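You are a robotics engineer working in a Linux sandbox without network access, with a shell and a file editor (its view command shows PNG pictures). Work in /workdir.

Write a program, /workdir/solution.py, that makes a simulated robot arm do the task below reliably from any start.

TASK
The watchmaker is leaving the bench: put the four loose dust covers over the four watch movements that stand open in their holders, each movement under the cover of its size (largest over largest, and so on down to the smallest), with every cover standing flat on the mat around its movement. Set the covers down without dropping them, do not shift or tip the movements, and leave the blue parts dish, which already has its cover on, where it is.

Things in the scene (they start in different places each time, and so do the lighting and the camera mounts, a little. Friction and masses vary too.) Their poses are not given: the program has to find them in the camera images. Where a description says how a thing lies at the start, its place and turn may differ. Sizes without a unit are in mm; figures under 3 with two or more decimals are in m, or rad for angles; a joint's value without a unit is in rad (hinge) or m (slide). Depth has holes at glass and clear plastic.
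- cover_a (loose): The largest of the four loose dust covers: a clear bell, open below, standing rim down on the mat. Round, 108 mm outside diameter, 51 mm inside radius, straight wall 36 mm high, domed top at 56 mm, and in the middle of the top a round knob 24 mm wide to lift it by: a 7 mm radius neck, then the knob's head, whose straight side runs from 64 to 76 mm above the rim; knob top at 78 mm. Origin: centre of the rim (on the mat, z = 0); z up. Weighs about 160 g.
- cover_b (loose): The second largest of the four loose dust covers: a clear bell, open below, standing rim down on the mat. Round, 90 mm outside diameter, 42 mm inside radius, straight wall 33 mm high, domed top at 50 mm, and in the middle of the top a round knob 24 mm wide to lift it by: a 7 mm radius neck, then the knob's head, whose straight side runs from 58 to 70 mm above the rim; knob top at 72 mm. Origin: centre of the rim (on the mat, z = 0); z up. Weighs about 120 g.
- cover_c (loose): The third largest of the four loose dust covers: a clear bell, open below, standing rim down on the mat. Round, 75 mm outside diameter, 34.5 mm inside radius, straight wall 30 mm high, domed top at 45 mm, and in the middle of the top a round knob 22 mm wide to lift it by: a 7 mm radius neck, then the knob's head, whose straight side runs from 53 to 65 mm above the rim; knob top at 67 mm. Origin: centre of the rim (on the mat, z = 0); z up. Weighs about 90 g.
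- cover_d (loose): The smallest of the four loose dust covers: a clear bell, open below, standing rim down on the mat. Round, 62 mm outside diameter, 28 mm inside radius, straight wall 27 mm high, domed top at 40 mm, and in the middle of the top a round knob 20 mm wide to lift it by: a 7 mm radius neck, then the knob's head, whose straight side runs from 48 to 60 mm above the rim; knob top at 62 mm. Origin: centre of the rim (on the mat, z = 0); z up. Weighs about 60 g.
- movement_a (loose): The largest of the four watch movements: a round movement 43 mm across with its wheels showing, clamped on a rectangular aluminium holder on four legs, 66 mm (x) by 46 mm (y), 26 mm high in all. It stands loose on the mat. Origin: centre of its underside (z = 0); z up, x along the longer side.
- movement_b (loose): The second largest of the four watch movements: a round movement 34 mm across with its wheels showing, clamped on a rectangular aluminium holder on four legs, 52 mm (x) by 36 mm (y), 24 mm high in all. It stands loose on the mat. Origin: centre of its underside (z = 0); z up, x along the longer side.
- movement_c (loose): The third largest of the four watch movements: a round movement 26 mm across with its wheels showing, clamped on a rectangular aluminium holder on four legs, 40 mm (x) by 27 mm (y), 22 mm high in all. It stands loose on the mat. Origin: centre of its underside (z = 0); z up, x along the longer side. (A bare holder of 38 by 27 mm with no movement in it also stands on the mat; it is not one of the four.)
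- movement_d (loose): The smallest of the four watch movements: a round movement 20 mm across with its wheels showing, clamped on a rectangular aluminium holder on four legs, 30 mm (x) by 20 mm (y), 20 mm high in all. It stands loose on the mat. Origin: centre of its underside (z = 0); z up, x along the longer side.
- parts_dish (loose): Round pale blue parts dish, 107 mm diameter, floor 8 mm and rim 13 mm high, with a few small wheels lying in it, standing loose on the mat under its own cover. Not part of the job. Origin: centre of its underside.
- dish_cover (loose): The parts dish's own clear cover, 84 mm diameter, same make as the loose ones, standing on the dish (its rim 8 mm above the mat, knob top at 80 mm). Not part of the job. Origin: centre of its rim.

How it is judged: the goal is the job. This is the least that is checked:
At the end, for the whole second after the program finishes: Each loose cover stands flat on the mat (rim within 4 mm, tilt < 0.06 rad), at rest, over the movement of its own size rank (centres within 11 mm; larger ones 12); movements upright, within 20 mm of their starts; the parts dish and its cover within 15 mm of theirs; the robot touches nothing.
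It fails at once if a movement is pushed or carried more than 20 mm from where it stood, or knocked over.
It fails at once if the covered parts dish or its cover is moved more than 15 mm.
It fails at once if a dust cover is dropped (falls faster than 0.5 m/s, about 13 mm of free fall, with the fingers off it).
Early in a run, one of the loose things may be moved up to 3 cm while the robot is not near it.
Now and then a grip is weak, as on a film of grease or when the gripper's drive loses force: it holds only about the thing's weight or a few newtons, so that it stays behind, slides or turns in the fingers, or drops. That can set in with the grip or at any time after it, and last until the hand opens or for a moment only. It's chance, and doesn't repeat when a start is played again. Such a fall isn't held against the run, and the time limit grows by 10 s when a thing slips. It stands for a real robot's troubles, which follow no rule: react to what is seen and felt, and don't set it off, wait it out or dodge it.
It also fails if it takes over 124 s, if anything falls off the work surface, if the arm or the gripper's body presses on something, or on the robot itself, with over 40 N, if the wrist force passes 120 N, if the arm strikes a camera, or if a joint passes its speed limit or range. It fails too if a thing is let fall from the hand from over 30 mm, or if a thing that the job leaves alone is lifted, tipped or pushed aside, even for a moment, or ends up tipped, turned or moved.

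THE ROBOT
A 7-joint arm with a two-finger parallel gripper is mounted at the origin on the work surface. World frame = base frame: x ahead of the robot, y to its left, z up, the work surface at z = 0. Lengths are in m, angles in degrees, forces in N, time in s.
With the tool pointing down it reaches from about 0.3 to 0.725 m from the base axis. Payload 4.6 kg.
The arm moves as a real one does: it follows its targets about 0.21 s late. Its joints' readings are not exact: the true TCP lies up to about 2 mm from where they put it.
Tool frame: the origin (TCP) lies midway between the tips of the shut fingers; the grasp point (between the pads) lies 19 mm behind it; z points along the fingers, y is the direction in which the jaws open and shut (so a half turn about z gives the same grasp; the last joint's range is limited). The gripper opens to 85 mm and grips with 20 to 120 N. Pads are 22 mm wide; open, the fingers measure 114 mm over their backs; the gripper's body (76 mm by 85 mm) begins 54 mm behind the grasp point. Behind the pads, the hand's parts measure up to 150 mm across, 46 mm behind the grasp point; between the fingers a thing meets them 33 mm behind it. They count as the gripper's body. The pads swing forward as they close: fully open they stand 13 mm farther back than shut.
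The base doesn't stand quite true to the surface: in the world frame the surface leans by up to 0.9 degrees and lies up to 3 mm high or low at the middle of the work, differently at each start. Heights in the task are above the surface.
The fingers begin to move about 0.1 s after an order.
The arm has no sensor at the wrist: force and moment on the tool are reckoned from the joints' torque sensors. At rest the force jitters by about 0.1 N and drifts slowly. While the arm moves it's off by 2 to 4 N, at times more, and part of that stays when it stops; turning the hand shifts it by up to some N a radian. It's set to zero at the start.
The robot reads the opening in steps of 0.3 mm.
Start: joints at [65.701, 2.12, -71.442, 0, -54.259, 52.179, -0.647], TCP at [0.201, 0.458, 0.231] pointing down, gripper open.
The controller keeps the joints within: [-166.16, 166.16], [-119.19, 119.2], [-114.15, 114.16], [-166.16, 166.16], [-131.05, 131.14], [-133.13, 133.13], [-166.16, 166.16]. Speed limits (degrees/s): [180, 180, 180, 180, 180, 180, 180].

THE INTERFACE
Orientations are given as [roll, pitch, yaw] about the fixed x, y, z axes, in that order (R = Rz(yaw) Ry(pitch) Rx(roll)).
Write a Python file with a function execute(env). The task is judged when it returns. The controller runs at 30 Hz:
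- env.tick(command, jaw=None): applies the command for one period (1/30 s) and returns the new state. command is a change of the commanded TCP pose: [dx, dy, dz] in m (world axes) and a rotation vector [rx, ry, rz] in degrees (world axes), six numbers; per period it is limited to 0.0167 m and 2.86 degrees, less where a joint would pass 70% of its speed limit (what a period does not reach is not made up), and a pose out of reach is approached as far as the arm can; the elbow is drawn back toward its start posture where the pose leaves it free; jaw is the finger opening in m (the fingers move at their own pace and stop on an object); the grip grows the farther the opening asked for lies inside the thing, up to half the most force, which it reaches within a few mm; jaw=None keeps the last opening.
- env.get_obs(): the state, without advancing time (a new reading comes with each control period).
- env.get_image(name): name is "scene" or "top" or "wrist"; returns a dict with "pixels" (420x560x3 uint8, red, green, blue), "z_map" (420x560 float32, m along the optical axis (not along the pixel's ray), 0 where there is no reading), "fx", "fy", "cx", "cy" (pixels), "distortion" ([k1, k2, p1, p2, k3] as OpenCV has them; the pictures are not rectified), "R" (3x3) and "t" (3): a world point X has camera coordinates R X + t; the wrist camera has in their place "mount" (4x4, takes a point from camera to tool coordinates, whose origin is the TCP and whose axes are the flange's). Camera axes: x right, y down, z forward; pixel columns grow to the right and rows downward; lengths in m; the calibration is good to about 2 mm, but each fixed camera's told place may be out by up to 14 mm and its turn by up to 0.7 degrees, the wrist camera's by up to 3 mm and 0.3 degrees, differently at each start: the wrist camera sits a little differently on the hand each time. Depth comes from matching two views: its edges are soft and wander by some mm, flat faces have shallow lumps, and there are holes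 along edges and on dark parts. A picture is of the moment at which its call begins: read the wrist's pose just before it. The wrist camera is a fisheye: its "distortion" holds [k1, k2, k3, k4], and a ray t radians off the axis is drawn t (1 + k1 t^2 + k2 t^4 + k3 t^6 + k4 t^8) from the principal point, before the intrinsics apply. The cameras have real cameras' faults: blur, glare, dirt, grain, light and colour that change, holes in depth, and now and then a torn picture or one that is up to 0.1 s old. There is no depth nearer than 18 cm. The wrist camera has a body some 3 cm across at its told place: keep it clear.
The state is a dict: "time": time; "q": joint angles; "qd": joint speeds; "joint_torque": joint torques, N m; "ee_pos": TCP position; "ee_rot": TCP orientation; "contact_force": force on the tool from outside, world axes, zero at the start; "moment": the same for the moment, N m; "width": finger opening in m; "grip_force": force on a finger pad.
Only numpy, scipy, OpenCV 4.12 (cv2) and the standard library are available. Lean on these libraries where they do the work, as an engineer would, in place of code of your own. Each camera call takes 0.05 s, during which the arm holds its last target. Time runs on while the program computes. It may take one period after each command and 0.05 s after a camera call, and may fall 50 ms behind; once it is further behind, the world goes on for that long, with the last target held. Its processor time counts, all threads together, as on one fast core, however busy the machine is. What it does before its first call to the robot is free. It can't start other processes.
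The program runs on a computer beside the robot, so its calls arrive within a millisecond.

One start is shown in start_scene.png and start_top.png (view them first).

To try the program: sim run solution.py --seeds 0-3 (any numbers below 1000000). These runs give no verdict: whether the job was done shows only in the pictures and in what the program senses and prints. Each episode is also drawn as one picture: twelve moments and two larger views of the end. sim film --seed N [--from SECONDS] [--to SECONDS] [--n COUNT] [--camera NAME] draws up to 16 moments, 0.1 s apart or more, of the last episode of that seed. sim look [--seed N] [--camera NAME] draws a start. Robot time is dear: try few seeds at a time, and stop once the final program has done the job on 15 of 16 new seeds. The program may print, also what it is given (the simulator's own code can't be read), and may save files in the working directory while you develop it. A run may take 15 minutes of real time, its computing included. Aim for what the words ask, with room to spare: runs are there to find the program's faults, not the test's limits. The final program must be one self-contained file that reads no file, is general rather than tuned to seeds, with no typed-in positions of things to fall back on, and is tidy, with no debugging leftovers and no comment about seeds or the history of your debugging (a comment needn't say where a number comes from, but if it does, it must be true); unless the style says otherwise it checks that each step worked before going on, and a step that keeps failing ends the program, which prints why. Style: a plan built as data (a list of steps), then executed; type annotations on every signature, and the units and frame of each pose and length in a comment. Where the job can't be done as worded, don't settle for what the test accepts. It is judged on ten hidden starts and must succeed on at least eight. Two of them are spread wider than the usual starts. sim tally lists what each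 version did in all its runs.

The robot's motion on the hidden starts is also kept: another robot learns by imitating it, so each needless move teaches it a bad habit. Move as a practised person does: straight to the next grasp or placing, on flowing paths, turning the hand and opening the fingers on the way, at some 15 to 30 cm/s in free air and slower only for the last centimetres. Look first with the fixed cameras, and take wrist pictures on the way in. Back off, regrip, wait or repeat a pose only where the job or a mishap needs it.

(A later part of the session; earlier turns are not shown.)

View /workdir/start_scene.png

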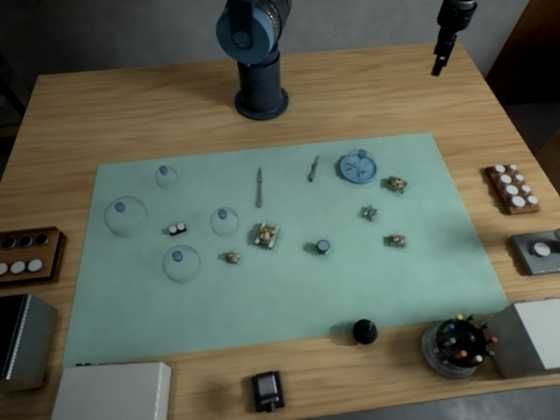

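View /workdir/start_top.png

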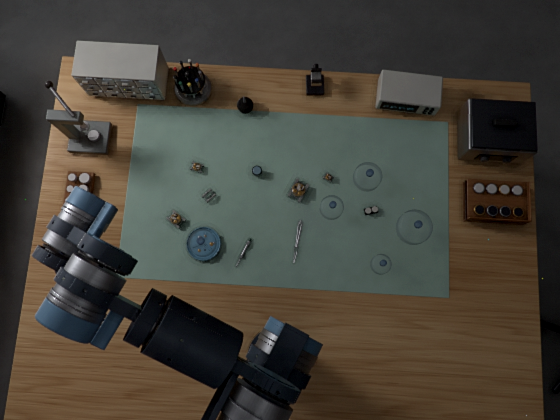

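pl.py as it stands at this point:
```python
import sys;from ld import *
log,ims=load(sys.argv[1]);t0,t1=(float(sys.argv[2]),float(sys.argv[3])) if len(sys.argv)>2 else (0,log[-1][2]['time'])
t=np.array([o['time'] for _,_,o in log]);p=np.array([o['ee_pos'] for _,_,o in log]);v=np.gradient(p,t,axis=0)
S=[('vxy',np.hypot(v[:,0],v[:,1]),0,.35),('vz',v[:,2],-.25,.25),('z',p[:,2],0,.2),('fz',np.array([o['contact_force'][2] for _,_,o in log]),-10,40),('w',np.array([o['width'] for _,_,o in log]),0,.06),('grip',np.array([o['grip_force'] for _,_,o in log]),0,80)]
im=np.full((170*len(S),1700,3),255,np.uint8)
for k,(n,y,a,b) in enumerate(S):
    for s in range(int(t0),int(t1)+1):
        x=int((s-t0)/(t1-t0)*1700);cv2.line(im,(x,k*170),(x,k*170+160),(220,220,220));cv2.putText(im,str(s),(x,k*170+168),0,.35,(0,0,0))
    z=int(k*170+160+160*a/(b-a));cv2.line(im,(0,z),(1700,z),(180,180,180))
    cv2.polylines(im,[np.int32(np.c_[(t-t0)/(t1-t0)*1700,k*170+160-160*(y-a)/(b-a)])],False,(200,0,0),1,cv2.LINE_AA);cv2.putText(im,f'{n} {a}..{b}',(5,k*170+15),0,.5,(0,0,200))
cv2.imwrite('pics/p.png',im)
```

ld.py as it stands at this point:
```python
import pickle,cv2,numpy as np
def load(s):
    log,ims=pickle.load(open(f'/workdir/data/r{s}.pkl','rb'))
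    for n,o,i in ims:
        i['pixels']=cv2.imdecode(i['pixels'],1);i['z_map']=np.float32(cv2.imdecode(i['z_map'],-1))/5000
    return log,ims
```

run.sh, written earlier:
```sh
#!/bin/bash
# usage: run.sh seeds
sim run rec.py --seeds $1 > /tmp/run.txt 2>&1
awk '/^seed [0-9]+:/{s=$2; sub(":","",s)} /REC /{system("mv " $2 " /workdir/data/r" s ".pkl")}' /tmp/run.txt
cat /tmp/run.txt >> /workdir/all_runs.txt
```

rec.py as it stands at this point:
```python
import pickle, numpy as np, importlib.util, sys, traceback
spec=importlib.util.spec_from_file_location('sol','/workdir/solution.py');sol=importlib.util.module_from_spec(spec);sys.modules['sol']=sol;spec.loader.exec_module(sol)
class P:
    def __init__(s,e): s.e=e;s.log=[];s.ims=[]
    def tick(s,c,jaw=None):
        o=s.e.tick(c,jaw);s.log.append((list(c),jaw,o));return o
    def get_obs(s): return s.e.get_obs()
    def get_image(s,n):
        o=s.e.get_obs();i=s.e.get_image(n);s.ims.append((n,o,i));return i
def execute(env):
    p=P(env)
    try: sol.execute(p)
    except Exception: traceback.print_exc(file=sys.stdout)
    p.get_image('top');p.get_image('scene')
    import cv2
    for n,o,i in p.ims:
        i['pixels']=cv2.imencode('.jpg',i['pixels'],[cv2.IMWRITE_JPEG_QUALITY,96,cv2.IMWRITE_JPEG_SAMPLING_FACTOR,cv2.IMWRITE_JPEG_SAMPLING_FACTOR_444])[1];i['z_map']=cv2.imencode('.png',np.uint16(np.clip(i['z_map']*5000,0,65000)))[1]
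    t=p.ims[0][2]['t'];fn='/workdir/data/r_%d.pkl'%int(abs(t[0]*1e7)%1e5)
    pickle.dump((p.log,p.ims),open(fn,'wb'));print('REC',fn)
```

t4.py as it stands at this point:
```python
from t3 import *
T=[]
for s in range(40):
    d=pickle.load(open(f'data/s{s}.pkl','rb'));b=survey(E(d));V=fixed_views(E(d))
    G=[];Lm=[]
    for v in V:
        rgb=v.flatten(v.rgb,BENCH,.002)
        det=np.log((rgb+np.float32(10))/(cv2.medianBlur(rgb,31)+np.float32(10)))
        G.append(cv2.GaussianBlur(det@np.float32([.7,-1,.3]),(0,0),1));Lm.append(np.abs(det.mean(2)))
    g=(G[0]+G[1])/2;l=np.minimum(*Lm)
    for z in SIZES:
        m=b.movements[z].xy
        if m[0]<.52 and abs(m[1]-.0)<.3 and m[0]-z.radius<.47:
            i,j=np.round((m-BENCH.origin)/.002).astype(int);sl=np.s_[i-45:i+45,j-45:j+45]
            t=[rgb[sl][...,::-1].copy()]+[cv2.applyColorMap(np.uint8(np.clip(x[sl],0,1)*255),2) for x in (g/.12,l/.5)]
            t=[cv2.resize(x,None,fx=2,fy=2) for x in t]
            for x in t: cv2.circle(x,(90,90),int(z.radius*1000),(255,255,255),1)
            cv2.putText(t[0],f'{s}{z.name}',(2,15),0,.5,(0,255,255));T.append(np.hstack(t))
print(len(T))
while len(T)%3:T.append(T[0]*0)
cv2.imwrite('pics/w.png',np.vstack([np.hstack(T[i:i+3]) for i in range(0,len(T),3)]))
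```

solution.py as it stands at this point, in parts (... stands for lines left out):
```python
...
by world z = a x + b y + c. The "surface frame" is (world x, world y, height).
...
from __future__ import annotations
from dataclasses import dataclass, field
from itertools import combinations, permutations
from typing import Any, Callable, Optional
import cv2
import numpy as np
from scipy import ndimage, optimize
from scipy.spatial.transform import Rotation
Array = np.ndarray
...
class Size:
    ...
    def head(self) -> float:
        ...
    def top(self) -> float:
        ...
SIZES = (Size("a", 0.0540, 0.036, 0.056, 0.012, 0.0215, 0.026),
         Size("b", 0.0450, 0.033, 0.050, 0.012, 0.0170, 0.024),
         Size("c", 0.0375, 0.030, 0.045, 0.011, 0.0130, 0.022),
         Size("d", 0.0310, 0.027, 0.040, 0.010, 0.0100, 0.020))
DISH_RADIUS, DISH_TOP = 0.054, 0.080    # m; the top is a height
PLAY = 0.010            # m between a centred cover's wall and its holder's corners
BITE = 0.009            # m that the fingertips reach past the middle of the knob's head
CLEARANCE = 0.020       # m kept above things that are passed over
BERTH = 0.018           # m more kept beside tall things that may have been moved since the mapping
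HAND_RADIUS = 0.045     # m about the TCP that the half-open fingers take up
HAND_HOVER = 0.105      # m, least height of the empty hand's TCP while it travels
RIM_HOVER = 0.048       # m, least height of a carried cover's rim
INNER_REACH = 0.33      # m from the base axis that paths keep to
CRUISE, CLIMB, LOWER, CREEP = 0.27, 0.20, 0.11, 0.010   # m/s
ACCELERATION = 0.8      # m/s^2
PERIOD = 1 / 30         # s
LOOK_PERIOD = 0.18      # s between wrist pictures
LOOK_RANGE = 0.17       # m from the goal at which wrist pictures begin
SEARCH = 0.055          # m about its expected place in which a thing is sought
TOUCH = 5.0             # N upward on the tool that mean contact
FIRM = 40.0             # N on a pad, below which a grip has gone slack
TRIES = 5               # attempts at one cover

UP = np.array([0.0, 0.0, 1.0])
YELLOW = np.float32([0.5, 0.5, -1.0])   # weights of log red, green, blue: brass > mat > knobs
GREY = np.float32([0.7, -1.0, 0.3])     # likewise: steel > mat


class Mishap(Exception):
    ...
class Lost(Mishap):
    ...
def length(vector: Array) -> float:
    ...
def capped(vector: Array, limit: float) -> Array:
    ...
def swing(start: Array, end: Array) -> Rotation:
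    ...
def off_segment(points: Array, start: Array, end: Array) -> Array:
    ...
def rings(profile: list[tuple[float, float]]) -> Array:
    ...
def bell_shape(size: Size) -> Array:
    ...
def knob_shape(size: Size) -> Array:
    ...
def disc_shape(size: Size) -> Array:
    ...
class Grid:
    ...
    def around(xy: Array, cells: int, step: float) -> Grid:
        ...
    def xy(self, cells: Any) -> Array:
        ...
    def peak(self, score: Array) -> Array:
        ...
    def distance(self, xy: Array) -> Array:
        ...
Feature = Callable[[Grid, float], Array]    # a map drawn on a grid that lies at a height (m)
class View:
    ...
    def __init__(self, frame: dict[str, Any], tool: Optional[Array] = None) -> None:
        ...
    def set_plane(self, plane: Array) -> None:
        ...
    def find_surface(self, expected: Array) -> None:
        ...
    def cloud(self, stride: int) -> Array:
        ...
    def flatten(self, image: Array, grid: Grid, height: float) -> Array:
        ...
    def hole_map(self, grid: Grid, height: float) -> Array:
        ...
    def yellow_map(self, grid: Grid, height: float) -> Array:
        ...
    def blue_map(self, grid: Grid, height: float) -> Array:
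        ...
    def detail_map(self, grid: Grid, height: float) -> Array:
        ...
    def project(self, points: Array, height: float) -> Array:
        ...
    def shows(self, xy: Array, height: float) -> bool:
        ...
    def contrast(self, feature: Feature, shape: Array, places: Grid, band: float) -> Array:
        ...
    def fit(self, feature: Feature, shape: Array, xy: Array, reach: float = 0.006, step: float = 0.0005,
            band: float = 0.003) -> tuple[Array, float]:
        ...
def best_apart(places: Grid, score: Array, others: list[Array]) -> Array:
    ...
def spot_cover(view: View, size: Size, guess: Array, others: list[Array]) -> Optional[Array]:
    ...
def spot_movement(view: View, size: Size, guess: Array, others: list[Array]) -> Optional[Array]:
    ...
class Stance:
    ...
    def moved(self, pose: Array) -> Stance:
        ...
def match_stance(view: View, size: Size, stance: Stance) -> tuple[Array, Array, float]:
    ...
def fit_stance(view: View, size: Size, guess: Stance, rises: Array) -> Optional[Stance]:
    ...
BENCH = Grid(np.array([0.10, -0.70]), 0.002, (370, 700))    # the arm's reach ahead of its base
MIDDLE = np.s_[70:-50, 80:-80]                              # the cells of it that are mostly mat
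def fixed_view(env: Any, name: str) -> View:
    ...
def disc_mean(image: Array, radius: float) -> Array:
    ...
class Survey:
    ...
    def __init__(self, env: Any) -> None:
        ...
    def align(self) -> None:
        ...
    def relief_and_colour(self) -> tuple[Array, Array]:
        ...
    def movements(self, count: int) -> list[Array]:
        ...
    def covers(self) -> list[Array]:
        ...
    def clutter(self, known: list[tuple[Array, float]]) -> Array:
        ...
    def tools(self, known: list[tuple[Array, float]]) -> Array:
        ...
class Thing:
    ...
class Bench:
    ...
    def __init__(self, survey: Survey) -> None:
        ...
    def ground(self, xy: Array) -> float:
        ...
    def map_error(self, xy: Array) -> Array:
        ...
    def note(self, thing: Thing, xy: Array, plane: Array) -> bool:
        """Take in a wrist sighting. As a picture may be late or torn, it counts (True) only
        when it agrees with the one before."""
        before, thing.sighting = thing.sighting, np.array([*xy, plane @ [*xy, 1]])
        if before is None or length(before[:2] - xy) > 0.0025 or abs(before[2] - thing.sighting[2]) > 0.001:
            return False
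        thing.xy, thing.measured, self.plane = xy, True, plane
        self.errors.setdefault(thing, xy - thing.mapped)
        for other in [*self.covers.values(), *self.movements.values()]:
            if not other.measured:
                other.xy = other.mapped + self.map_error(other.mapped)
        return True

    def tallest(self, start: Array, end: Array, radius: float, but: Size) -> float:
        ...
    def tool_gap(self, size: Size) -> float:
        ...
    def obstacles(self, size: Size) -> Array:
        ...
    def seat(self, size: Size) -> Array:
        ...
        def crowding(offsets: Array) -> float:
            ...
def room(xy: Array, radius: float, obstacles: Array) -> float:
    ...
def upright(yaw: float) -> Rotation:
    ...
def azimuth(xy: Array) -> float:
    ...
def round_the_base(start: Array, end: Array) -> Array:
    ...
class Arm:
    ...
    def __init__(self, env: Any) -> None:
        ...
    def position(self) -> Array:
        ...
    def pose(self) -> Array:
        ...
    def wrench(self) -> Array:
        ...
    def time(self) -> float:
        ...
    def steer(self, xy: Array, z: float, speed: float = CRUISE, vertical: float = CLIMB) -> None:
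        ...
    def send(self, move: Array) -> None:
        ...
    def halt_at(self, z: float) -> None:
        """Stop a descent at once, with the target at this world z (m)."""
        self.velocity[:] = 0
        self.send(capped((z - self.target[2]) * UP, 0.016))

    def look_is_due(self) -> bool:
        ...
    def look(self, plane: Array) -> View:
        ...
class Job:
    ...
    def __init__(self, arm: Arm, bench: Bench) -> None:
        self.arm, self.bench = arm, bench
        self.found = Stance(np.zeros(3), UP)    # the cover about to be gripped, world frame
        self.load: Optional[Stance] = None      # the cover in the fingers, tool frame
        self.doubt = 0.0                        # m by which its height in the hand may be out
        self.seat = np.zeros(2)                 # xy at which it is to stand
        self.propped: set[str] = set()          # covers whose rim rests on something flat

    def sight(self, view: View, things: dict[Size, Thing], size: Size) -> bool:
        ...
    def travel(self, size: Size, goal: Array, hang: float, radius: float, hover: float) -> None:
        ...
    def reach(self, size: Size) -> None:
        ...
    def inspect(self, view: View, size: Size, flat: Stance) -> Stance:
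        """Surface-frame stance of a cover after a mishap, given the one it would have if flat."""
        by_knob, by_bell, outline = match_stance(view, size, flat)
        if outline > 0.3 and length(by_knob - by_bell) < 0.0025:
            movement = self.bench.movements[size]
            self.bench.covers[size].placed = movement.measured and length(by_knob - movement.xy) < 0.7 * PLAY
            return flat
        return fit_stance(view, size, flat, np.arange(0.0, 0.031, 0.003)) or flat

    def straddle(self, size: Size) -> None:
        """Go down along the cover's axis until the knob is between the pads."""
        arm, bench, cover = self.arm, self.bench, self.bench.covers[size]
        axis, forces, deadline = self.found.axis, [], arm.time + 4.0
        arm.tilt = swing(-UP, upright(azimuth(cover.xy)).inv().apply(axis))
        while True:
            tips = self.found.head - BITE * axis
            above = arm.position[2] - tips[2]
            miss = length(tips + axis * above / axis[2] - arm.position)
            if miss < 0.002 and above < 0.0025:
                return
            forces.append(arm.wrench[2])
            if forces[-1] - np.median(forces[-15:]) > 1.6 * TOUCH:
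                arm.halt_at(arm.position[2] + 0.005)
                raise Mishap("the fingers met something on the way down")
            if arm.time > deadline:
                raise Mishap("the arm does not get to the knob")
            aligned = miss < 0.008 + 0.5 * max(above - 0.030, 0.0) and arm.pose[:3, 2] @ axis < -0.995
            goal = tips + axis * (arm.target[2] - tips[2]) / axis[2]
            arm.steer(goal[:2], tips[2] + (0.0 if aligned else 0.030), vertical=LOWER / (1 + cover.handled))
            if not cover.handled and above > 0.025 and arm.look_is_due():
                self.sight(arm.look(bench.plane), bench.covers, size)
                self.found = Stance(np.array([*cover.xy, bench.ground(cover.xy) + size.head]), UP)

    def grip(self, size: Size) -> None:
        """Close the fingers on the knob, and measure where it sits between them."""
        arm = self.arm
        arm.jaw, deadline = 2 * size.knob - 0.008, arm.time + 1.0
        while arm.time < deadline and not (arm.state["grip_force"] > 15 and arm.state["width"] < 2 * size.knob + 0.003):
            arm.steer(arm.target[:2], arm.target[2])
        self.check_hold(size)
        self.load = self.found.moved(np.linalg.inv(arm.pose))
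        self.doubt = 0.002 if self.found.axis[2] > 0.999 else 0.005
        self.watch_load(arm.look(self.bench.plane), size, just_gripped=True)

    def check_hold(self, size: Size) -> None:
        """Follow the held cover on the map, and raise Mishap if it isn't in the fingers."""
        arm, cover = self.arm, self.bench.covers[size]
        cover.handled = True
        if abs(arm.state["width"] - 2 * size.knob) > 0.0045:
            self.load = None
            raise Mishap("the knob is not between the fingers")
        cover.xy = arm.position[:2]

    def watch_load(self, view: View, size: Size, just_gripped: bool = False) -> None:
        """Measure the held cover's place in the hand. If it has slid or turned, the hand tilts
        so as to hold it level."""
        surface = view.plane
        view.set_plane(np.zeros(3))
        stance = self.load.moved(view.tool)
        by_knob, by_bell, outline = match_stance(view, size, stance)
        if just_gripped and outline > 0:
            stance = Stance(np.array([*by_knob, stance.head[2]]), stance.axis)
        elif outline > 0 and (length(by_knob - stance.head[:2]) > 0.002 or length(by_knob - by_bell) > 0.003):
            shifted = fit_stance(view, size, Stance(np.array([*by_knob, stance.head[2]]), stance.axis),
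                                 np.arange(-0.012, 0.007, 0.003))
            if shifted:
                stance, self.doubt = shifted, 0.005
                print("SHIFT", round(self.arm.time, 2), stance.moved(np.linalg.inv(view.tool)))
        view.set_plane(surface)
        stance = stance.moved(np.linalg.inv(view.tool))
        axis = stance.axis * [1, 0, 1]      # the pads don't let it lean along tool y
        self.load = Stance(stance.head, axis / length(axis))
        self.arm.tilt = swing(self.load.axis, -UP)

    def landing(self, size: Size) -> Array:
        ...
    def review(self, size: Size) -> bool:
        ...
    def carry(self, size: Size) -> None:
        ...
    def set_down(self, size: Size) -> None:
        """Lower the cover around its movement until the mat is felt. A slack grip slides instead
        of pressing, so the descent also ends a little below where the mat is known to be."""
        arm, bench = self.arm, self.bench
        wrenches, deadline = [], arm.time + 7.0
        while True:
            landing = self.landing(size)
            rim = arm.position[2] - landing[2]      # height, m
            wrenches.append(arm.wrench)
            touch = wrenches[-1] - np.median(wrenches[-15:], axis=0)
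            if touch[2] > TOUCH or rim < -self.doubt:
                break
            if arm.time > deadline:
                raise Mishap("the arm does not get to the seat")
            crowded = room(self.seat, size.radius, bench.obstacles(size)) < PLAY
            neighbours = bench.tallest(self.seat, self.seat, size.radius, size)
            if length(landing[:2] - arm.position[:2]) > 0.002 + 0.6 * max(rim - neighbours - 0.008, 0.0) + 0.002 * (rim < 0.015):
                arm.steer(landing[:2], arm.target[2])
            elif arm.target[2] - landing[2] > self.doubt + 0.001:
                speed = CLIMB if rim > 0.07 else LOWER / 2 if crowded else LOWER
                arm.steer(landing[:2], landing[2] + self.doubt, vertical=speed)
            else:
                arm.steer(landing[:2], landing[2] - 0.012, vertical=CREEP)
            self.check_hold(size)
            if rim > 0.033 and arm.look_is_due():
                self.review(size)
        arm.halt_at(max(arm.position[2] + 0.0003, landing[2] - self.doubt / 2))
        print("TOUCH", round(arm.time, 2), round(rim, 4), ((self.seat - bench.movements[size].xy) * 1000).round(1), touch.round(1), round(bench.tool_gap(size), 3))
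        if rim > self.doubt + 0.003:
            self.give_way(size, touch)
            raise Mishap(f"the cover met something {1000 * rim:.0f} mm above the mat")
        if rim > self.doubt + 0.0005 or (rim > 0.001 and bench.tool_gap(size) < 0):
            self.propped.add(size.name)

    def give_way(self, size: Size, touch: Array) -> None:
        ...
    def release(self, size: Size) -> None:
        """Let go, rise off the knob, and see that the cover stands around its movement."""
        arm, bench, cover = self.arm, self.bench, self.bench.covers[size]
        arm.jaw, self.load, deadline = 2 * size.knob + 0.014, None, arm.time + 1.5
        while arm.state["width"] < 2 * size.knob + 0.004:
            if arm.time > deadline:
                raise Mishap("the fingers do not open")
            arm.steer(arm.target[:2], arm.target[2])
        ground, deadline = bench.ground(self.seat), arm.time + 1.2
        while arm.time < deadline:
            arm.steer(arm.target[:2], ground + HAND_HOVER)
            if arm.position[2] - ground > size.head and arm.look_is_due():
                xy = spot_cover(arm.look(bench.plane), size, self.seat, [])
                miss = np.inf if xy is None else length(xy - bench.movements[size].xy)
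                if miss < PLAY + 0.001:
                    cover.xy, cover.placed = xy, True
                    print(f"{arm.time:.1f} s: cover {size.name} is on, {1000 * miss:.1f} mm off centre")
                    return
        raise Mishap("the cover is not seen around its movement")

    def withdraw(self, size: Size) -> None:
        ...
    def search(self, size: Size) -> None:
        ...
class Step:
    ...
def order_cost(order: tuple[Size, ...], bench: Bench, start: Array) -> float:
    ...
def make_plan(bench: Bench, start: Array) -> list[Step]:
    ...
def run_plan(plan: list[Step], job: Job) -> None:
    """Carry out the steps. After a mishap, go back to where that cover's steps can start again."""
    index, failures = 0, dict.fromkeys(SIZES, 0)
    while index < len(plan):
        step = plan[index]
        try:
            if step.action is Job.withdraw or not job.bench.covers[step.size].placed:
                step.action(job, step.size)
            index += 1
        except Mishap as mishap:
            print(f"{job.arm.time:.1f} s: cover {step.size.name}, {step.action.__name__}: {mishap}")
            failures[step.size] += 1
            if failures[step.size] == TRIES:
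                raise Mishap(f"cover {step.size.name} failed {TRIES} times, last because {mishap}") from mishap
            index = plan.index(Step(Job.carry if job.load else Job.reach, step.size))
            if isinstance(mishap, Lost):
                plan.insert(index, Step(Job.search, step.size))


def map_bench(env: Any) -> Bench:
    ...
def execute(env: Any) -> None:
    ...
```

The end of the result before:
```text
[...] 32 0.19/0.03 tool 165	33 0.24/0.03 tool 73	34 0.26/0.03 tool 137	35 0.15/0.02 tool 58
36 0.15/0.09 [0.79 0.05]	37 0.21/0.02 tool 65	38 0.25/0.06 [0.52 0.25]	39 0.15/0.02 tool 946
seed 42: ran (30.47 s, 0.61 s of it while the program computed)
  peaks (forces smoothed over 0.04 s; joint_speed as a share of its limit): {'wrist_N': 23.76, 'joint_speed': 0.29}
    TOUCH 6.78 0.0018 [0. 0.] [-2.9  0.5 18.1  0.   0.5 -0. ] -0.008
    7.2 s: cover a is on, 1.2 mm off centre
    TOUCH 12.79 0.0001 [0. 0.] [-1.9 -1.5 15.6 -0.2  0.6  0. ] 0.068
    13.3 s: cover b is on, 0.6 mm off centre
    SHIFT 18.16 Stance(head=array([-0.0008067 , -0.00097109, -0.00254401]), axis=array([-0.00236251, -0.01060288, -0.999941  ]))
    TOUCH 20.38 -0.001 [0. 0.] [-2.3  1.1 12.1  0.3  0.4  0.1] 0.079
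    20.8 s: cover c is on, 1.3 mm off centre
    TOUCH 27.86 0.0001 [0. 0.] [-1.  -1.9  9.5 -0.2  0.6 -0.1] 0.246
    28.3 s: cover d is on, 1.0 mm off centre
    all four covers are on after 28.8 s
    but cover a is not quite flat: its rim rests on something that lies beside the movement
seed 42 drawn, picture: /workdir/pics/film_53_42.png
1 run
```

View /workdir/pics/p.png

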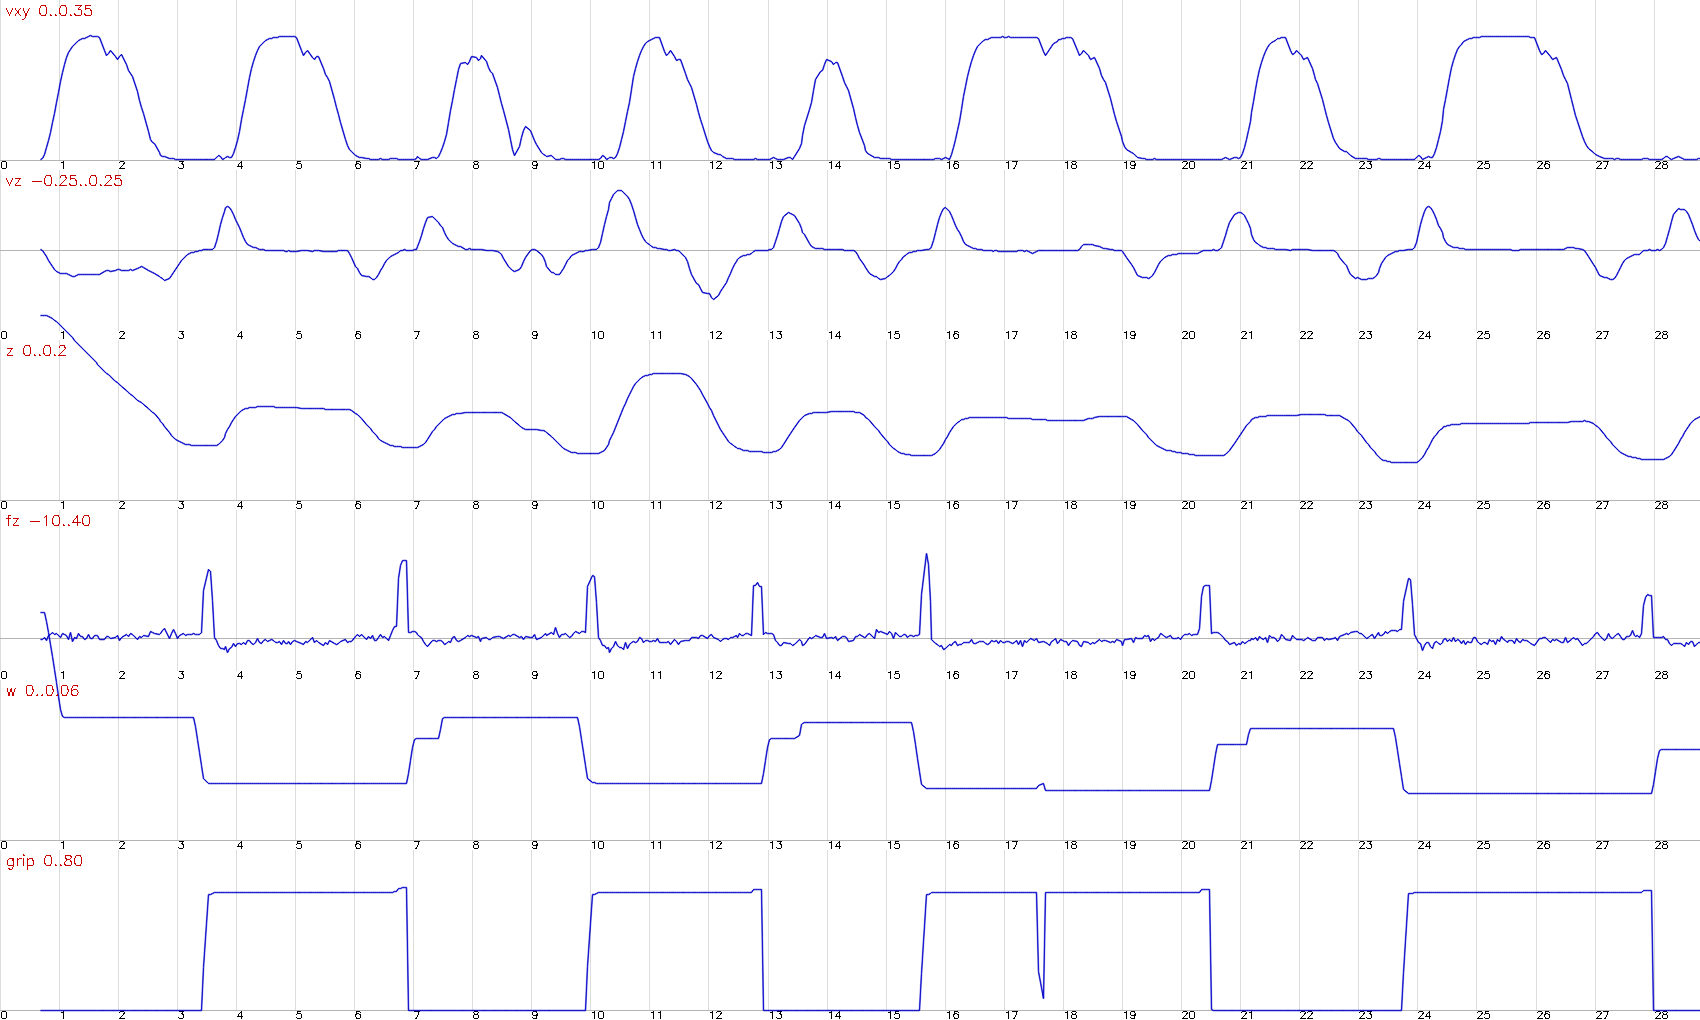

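```bash
cd /workdir; python3 - <<'E'
s=open('solution.py').read()
s=s.replace("""        \"\"\"Take in a wrist sighting. As a picture may be late or torn, it counts (True) only
        when it agrees with the one before.\"\"\"
        before, thing.sighting = thing.sighting, np.array([*xy, plane @ [*xy, 1]])
""","""        \"\"\"Take in a wrist sighting. It is better than the map, but as a picture may be late or
        torn, it is confirmed (True) only when it agrees with the one before.\"\"\"
        before, thing.sighting = thing.sighting, np.array([*xy, plane @ [*xy, 1]])
        if not thing.measured:
            thing.xy = xy
""")
s=s.replace("""        return fit_stance(view, size, flat, np.arange(0.0, 0.031, 0.003)) or flat
""","""        st = fit_stance(view, size, flat, np.arange(0.0, 0.031, 0.003))
        print("INSPECT", by_knob, by_bell, outline, st)
        return st or flat
""")
open('solution.py','w').write(s)
r=open('rec.py').read()
r=r.replace("    def tick(s,c,jaw=None):\n","""    def tick(s,c,jaw=None):
        j=JOB[0] if JOB else None
        if j and j.load and s.e.get_obs()['time']>s.until:
            z=[k for k,v in j.bench.covers.items() if v.handled and not v.placed]
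            if z and z[0].name not in s.done and len(s.done)<len(FAULTS):
                d=np.linalg.norm(j.bench.movements[z[0]].xy-j.arm.position[:2])
                if d<FAULTS[len(s.done)][0]*z[0].radius and np.linalg.norm(j.seat-j.bench.movements[z[0]].xy)<.02:
                    s.until=j.arm.time+FAULTS[len(s.done)][1];s.w=2*z[0].knob+FAULTS[len(s.done)][2];s.done.append(z[0].name);print('INJECT',round(j.arm.time,2),z[0].name,round(d,3))
        if s.e.get_obs()['time']<s.until: jaw=s.w
""").replace("s.ims=[]","s.ims=[];s.done=[];s.until=0").replace("class P:","""import json
FAULTS=json.load(open('/workdir/faults.json'));JOB=[]
_i=sol.Job.__init__
def init(s,*a): _i(s,*a);JOB[:]=[s]
sol.Job.__init__=init
class P:""")
open('rec.py','w').write(r)
E
echo '[[5,0.3,0.002],[2.2,0.3,0.002],[1.8,0.3,0.002],[0.15,0.3,0.002]]' > faults.json; ./run.sh 43; cat /tmp/run.txt | grep -v "REC\|printed"
```

```text
seed 43: ran (54.25 s, 1.02 s of it while the program computed)
  peaks (forces smoothed over 0.04 s; joint_speed as a share of its limit): {'wrist_N': 110.72, 'joint_speed': 0.28}
    3.9 s: cover a, carry: the knob is not between the fingers
    INJECT 7.57 a 0.267
    8.2 s: cover a, carry: the knob is not between the fingers
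    INSPECT [ 0.43599122 -0.0347742 ] [ 0.43658547 -0.03721213] 0.5363653302192688 Stance(head=array([ 0.43706014, -0.03515654,  0.073     ]), axis=array([0.00811513, 0.04875845, 0.99877763]))
    TOUCH 14.79 0.0008 [0. 0.] [-1.   1.8 13.7  0.   0.2 -0. ] 0.073
    15.3 s: cover a is on, 0.2 mm off centre
    INJECT 20.71 b 0.085
    21.3 s: cover b, set_down: the knob is not between the fingers
    INSPECT [0.60998198 0.21871573] [0.61280104 0.23106293] 0.3364580273628235 Stance(head=array([0.61324415, 0.21969095, 0.073     ]), axis=array([-0.01411908, -0.22840997,  0.97346265]))
    TOUCH 26.38 0.0007 [0. 0.] [-0.   1.   5.8 -0.1  0.4 -0. ] 0.215
    26.8 s: cover b is on, 0.2 mm off centre
    INJECT 31.49 c 0.062
    32.0 s: cover c, set_down: the knob is not between the fingers
    INSPECT [0.56549442 0.13527408] [0.56482836 0.14274235] 0.4362547993659973 Stance(head=array([0.56882137, 0.13607239, 0.068     ]), axis=array([ 0.05153714, -0.17060683,  0.98399046]))
    TOUCH 36.61 0.004 [0. 0.] [-0.9  1.3  5.4  0.1 -0.1 -0.1] 0.14
    37.0 s: cover c is on, 1.4 mm off centre
    INJECT 43.23 d 0.005
    43.7 s: cover d, set_down: the knob is not between the fingers
    SHIFT 47.12 Stance(head=array([-0.00122267,  0.00055931,  0.00338167]), axis=array([-0.00391433, -0.013786  , -0.99989731]))
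    47.2 s: cover d, carry: the knob is not between the fingers
    TOUCH 51.39 0.0002 [0. 0.] [-2.3 -1.4 13.6 -0.1  0.3  0. ] 0.075
    51.9 s: cover d is on, 1.0 mm off centre
    all four covers are on after 52.3 s
seed 43 drawn, picture: /workdir/pics/film_54_43.png
1 run
```

```bash
cd /workdir; python3 pl.py 43; python3 - <<'E'
from ld import *
log,ims=load(43)
for c,j,o in log:
    if np.linalg.norm(o['contact_force'])>32: print(round(o['time'],2),o['ee_pos'].round(4),o['ee_rot'].round(0),o['contact_force'].round(1),round(o['width'],4),round(o['grip_force']))
W=[(o['time'],i['pixels']) for n,o,i in ims if n=='wrist'];T=[]
for t in (10.0,22.7,24,25.6,33.3,34.5,36,44.5):
    tt,p=min(W,key=lambda w:abs(w[0]-t));p=p[:,60:480,::-1].copy();cv2.putText(p,'%.1f'%tt,(5,25),0,.8,(0,255,255),2);T.append(p)
cv2.imwrite('pics/w.png',np.vstack([np.hstack(T[:4]),np.hstack(T[4:])]))
E
```

View /workdir/pics/p.png

View /workdir/pics/w.png

```text
43.73 [0.4183 0.4963 0.0604] [180.  -0.  50.] [ -2.5 -17.3  80. ] 0.0121 41
43.81 [0.4197 0.4978 0.0597] [180.  -0.  50.] [-14.1 -20.1  99.7] 0.0121 50
43.84 [0.4201 0.4983 0.0595] [180.  -0.  50.] [-15.8 -21.3 109.6] 0.0121 54
43.88 [0.4205 0.4987 0.0594] [180.  -1.  50.] [-18.7 -24.4 110.8] 0.0121 55
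43.91 [0.4207 0.499  0.0594] [180.  -1.  50.] [-19.  -24.4 109.1] 0.0121 54
43.99 [0.4207 0.4992 0.0597] [180.  -1.  50.] [-15.9 -18.9  84.8] 0.0121 42
44.02 [0.4206 0.4991 0.0599] [180.  -1.  50.] [-12.3 -12.8  64.7] 0.0121 32
44.06 [0.4204 0.499  0.0604] [180.  -1.  50.] [-5.5 -3.8 32.5] 0.0121 17
```

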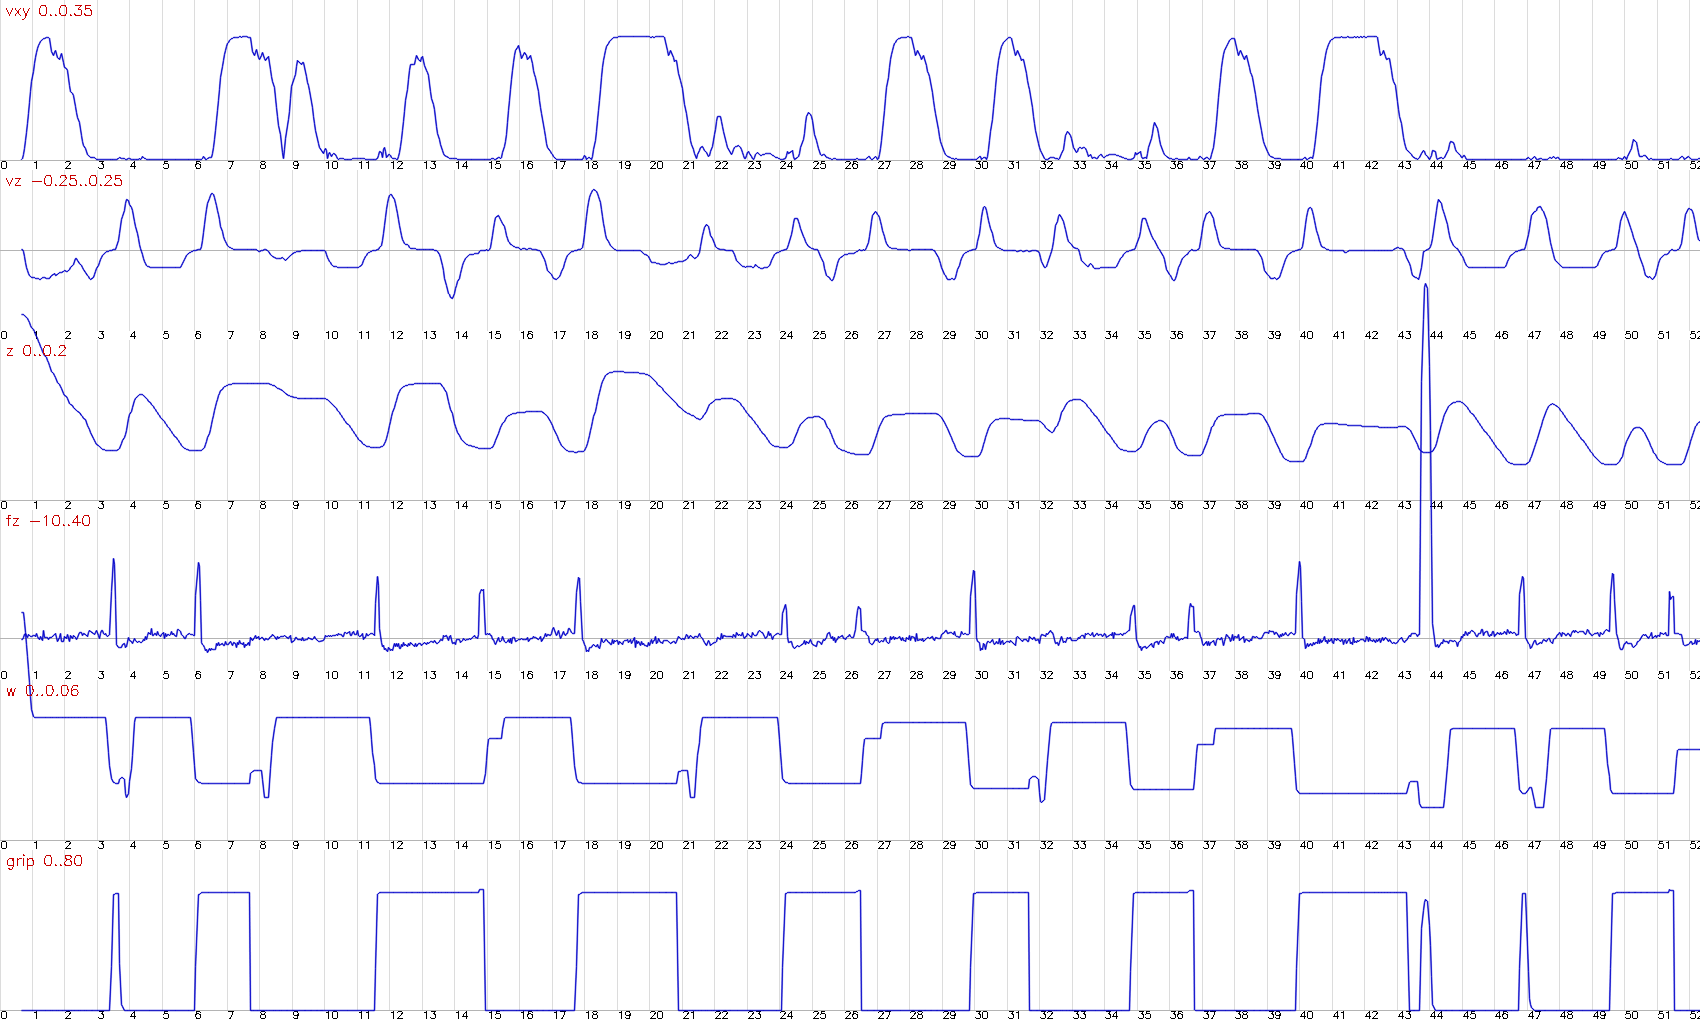

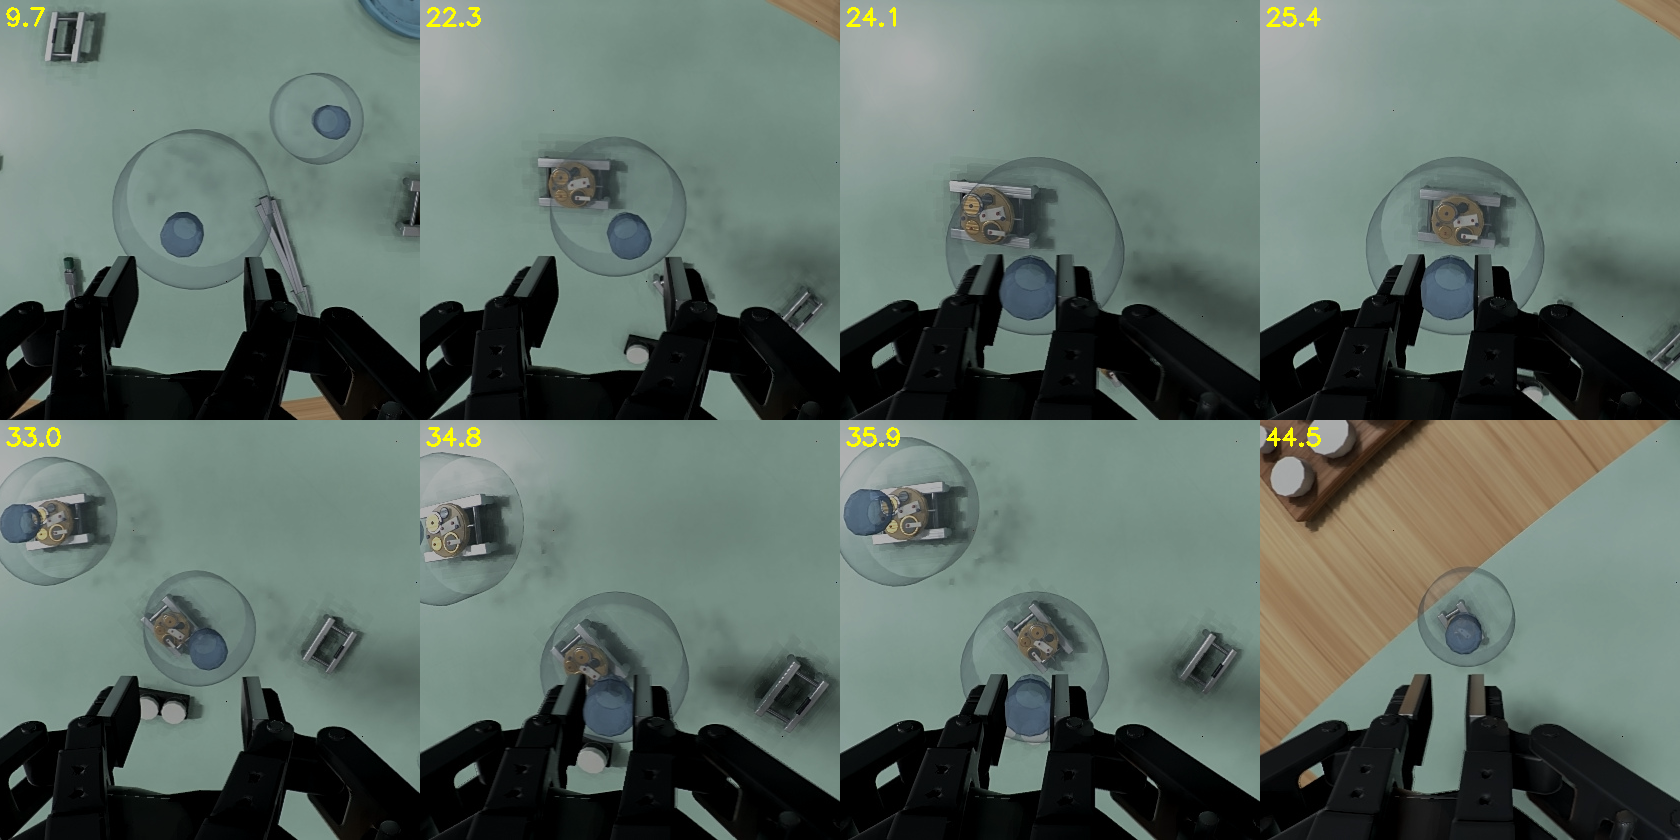

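```bash
cd /workdir; python3 - <<'E'
s=open('solution.py').read()
def rep(a,b):
    global s
    assert s.count(a)==1,a
    s=s.replace(a,b)
rep('''        """Stop a descent at once, with the target at this world z (m)."""
        self.velocity[:] = 0
        self.send(capped((z - self.target[2]) * UP, 0.016))
''','''        """Stop at once, with the target at this world z (m): it runs ahead of the arm."""
        self.velocity[:] = 0
        while abs(z - self.target[2]) > 1e-5:
            self.send(capped((z - self.target[2]) * UP, 0.016))

    def open_to(self, width: float) -> None:
        """Order the fingers to open to this width (m), and stay until they are well on their way."""
        self.jaw, deadline = width, self.time + 1.5
        while self.state["width"] < width - 0.010:
            if self.time > deadline:
                raise Mishap("the fingers do not open")
            self.steer(self.target[:2], self.target[2])
''')
rep('''        arm.jaw, self.load, deadline = 2 * size.knob + 0.014, None, arm.time + 1.5
        while arm.state["width"] < 2 * size.knob + 0.004:
            if arm.time > deadline:
                raise Mishap("the fingers do not open")
            arm.steer(arm.target[:2], arm.target[2])
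''','''        self.load = None
        arm.open_to(2 * size.knob + 0.014)
''')
rep('''        arm.jaw, deadline = 2 * size.knob - 0.008, arm.time + 1.0
        while arm.time < deadline and not (arm.state["grip_force"] > 15 and arm.state["width"] < 2 * size.knob + 0.003):
            arm.steer(arm.target[:2], arm.target[2])
        self.check_hold(size)
        self.load = self.found.moved(np.linalg.inv(arm.pose))
        self.doubt = 0.002 if self.found.axis[2] > 0.999 else 0.005
        self.watch_load(arm.look(self.bench.plane), size, just_gripped=True)
''','''        self.bench.covers[size].handled = True
        arm.jaw, deadline = 2 * size.knob - 0.009, arm.time + 0.8
        while arm.time < deadline and arm.state["grip_force"] < 15:
            arm.steer(arm.target[:2], arm.target[2])
        if abs(arm.state["width"] - 2 * size.knob) > 0.005:
            arm.open_to(2 * size.knob + 0.022)
            raise Mishap("the fingers did not close on the knob")
        self.load = self.found.moved(np.linalg.inv(arm.pose))
        self.doubt = SURE if self.found.axis[2] == 1.0 else UNSURE
        self.watch_load(arm.look(self.bench.plane), size, just_gripped=True)
''')
rep('''        """Follow the held cover on the map, and raise Mishap if it isn't in the fingers."""
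        arm, cover = self.arm, self.bench.covers[size]
        cover.handled = True
        if abs(arm.state["width"] - 2 * size.knob) > 0.0045:
            self.load = None
            raise Mishap("the knob is not between the fingers")
        cover.xy = arm.position[:2]
''','''        """Follow the held cover on the map; stop and raise Mishap if it has left the fingers."""
        arm = self.arm
        squeeze = 2 * size.knob - arm.state["width"]    # m; the pads give by some 3 mm
        if squeeze > 0.0075 or (squeeze > 0.004 and arm.state["grip_force"] < EMPTY):
            arm.jaw, self.load = 2 * size.knob + 0.014, None
            arm.halt_at(arm.position[2] + 0.010)
            raise Mishap("the cover has slipped out of the fingers")
        self.bench.covers[size].xy = arm.position[:2]
''')
rep('''        if just_gripped and outline > 0:
            stance = Stance(np.array([*by_knob, stance.head[2]]), stance.axis)
        elif outline > 0 and (length(by_knob - stance.head[:2]) > 0.002 or length(by_knob - by_bell) > 0.003):
            shifted = fit_stance(view, size, Stance(np.array([*by_knob, stance.head[2]]), stance.axis),
                                 np.arange(-0.012, 0.007, 0.003))
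            if shifted:
                stance, self.doubt = shifted, 0.005
''','''        seen = Stance(np.array([*by_knob, stance.head[2]]), stance.axis)
        changed = length(by_knob - stance.head[:2]) > 0.002 or length(by_knob - by_bell) > 0.003
        if outline > 0 and just_gripped and self.doubt == SURE:
            stance = seen
        elif outline > 0 and (changed or just_gripped):
            if shifted := fit_stance(view, size, seen, np.arange(-0.012, 0.007, 0.003)):
                stance, self.doubt = shifted, UNSURE
''')
rep("vertical=LOWER / (1 + cover.handled))","vertical=LOWER if axis[2] == 1.0 else LOWER / 2)")
rep('''            crowded = room(self.seat, size.radius, bench.obstacles(size)) < PLAY
            neighbours = bench.tallest(self.seat, self.seat, size.radius, size)
            if length(landing[:2] - arm.position[:2]) > 0.002 + 0.6 * max(rim - neighbours - 0.008, 0.0) + 0.002 * (rim < 0.015):
                arm.steer(landing[:2], arm.target[2])
            elif arm.target[2] - landing[2] > self.doubt + 0.001:
                speed = CLIMB if rim > 0.07 else LOWER / 2 if crowded else LOWER
''','''            headroom = rim - bench.tallest(self.seat, self.seat, size.radius, size)
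            aligned = length(landing[:2] - arm.position[:2]) < 0.003 + 0.6 * max(headroom - 0.008, 0.0)
            wary = arm.state["grip_force"] < FIRM or room(self.seat, size.radius, bench.obstacles(size)) < PLAY
            if arm.state["grip_force"] < EMPTY and rim > self.doubt:
                arm.steer(landing[:2], arm.position[2])     # don't run down on a cover that is falling
            elif not aligned:
                arm.steer(landing[:2], arm.target[2])
            elif arm.target[2] - landing[2] > self.doubt + 0.001:
                speed = CLIMB if rim > 0.07 else LOWER / 2 if wary else LOWER
''')
rep('''FIRM = 40.0             # N on a pad, below which a grip has gone slack
''','''FIRM, EMPTY = 40.0, 1.5     # N on a pad, below which a grip is slack, or holds nothing
SURE, UNSURE = 0.002, 0.005     # m by which a held cover's height may be out: as a rule, after a slip
''')
rep("        self.doubt = 0.0                        # m by","        self.doubt = SURE                       # m by")
rep('''    index, failures = 0, dict.fromkeys(SIZES, 0)
    while index < len(plan):
        step = plan[index]
        try:
            if step.action is Job.withdraw or not job.bench.covers[step.size].placed:
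                step.action(job, step.size)
            index += 1
''','''    remaining, failures = list(plan), dict.fromkeys(SIZES, 0)
    while remaining:
        step = remaining.pop(0)
        try:
            if step.action is Job.withdraw or not job.bench.covers[step.size].placed:
                step.action(job, step.size)
''')
rep('''            index = plan.index(Step(Job.carry if job.load else Job.reach, step.size))
            if isinstance(mishap, Lost):
                plan.insert(index, Step(Job.search, step.size))
''','''            remaining = plan[plan.index(Step(Job.carry if job.load else Job.reach, step.size)):]
            if isinstance(mishap, Lost):
                remaining.insert(0, Step(Job.search, step.size))
''')
open('solution.py','w').write(s)
r=open('rec.py').read()
r=r.replace("def init(s,*a): _i(s,*a);JOB[:]=[s]","""def init(s,*a):
    _i(s,*a);JOB[:]=[s]
    import os
    if os.path.exists('/workdir/corrupt'):
        for t in (s.bench.covers[sol.SIZES[1]],s.bench.movements[sol.SIZES[2]]): t.mapped=t.xy=t.xy*0+[.36,.0]
""")
open('rec.py','w').write(r)
E
touch corrupt; echo '[[0.15,0.2,0.002],[0.4,0.2,0.002],[2.0,0.2,0.002],[2.3,0.2,0.002]]' > faults.json; ./run.sh 45; cat /tmp/run.txt | grep -v "REC\|printed"; rm corrupt; python3 pl.py 45
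```

View /workdir/pics/p.png

```text
seed 45: ran (57.88 s, 1.59 s of it while the program computed)
  peaks (forces smoothed over 0.04 s; joint_speed as a share of its limit): {'wrist_N': 26.5, 'joint_speed': 0.31}
    INJECT 6.08 a 0.005
    6.5 s: cover a, set_down: the cover has slipped out of the fingers
    TOUCH 10.51 0.0002 [0. 0.] [-1.8 -1.9 10.1  0.   0.3 -0. ] 0.226
    11.0 s: cover a is on, 0.5 mm off centre
    15.8 s: cover b, reach: the cover is not where it was expected
    INJECT 22.24 b 0.018
    22.7 s: cover b, set_down: the cover has slipped out of the fingers
    TOUCH 26.76 0.0001 [ 3. -0.] [-2.7  0.1 13.9  0.1  0.5 -0.1] 0.004
    27.2 s: cover b is on, 3.9 mm off centre
    INJECT 32.01 c 0.074
    32.5 s: cover c, carry: the cover has slipped out of the fingers
    SHIFT 34.96 Stance(head=array([0.00038369, 0.00051434, 0.00054148]), axis=array([ 0.02979122,  0.00263204, -0.99955268]))
    35.1 s: cover c, carry: the cover has slipped out of the fingers
    41.5 s: cover c, carry: the movement is not where it was expected
    TOUCH 44.98 0.0002 [0. 0.] [-1.  -0.1 13.3  0.   0.1 -0. ] 0.059
    45.4 s: cover c is on, 1.6 mm off centre
    INJECT 49.69 d 0.058
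    50.1 s: cover d, carry: the cover has slipped out of the fingers
    INSPECT [ 0.32633385 -0.2956646 ] [ 0.31922041 -0.29623385] 0.6030629873275757 Stance(head=array([ 0.32756013, -0.29729041,  0.06      ]), axis=array([0.20656413, 0.0458592 , 0.97735776]))
    SHIFT 52.71 Stance(head=array([-0.000142  ,  0.0004095 , -0.00837125]), axis=array([ 0.00204817, -0.00265466, -0.99999438]))
    TOUCH 54.76 0.0008 [0. 0.] [ 0.9  0.8  6.3  0.1  0.  -0. ] 0.134
    55.2 s: cover d is on, 0.7 mm off centre
    all four covers are on after 55.7 s
seed 45 drawn, picture: /workdir/pics/film_55_45.png
1 run
```

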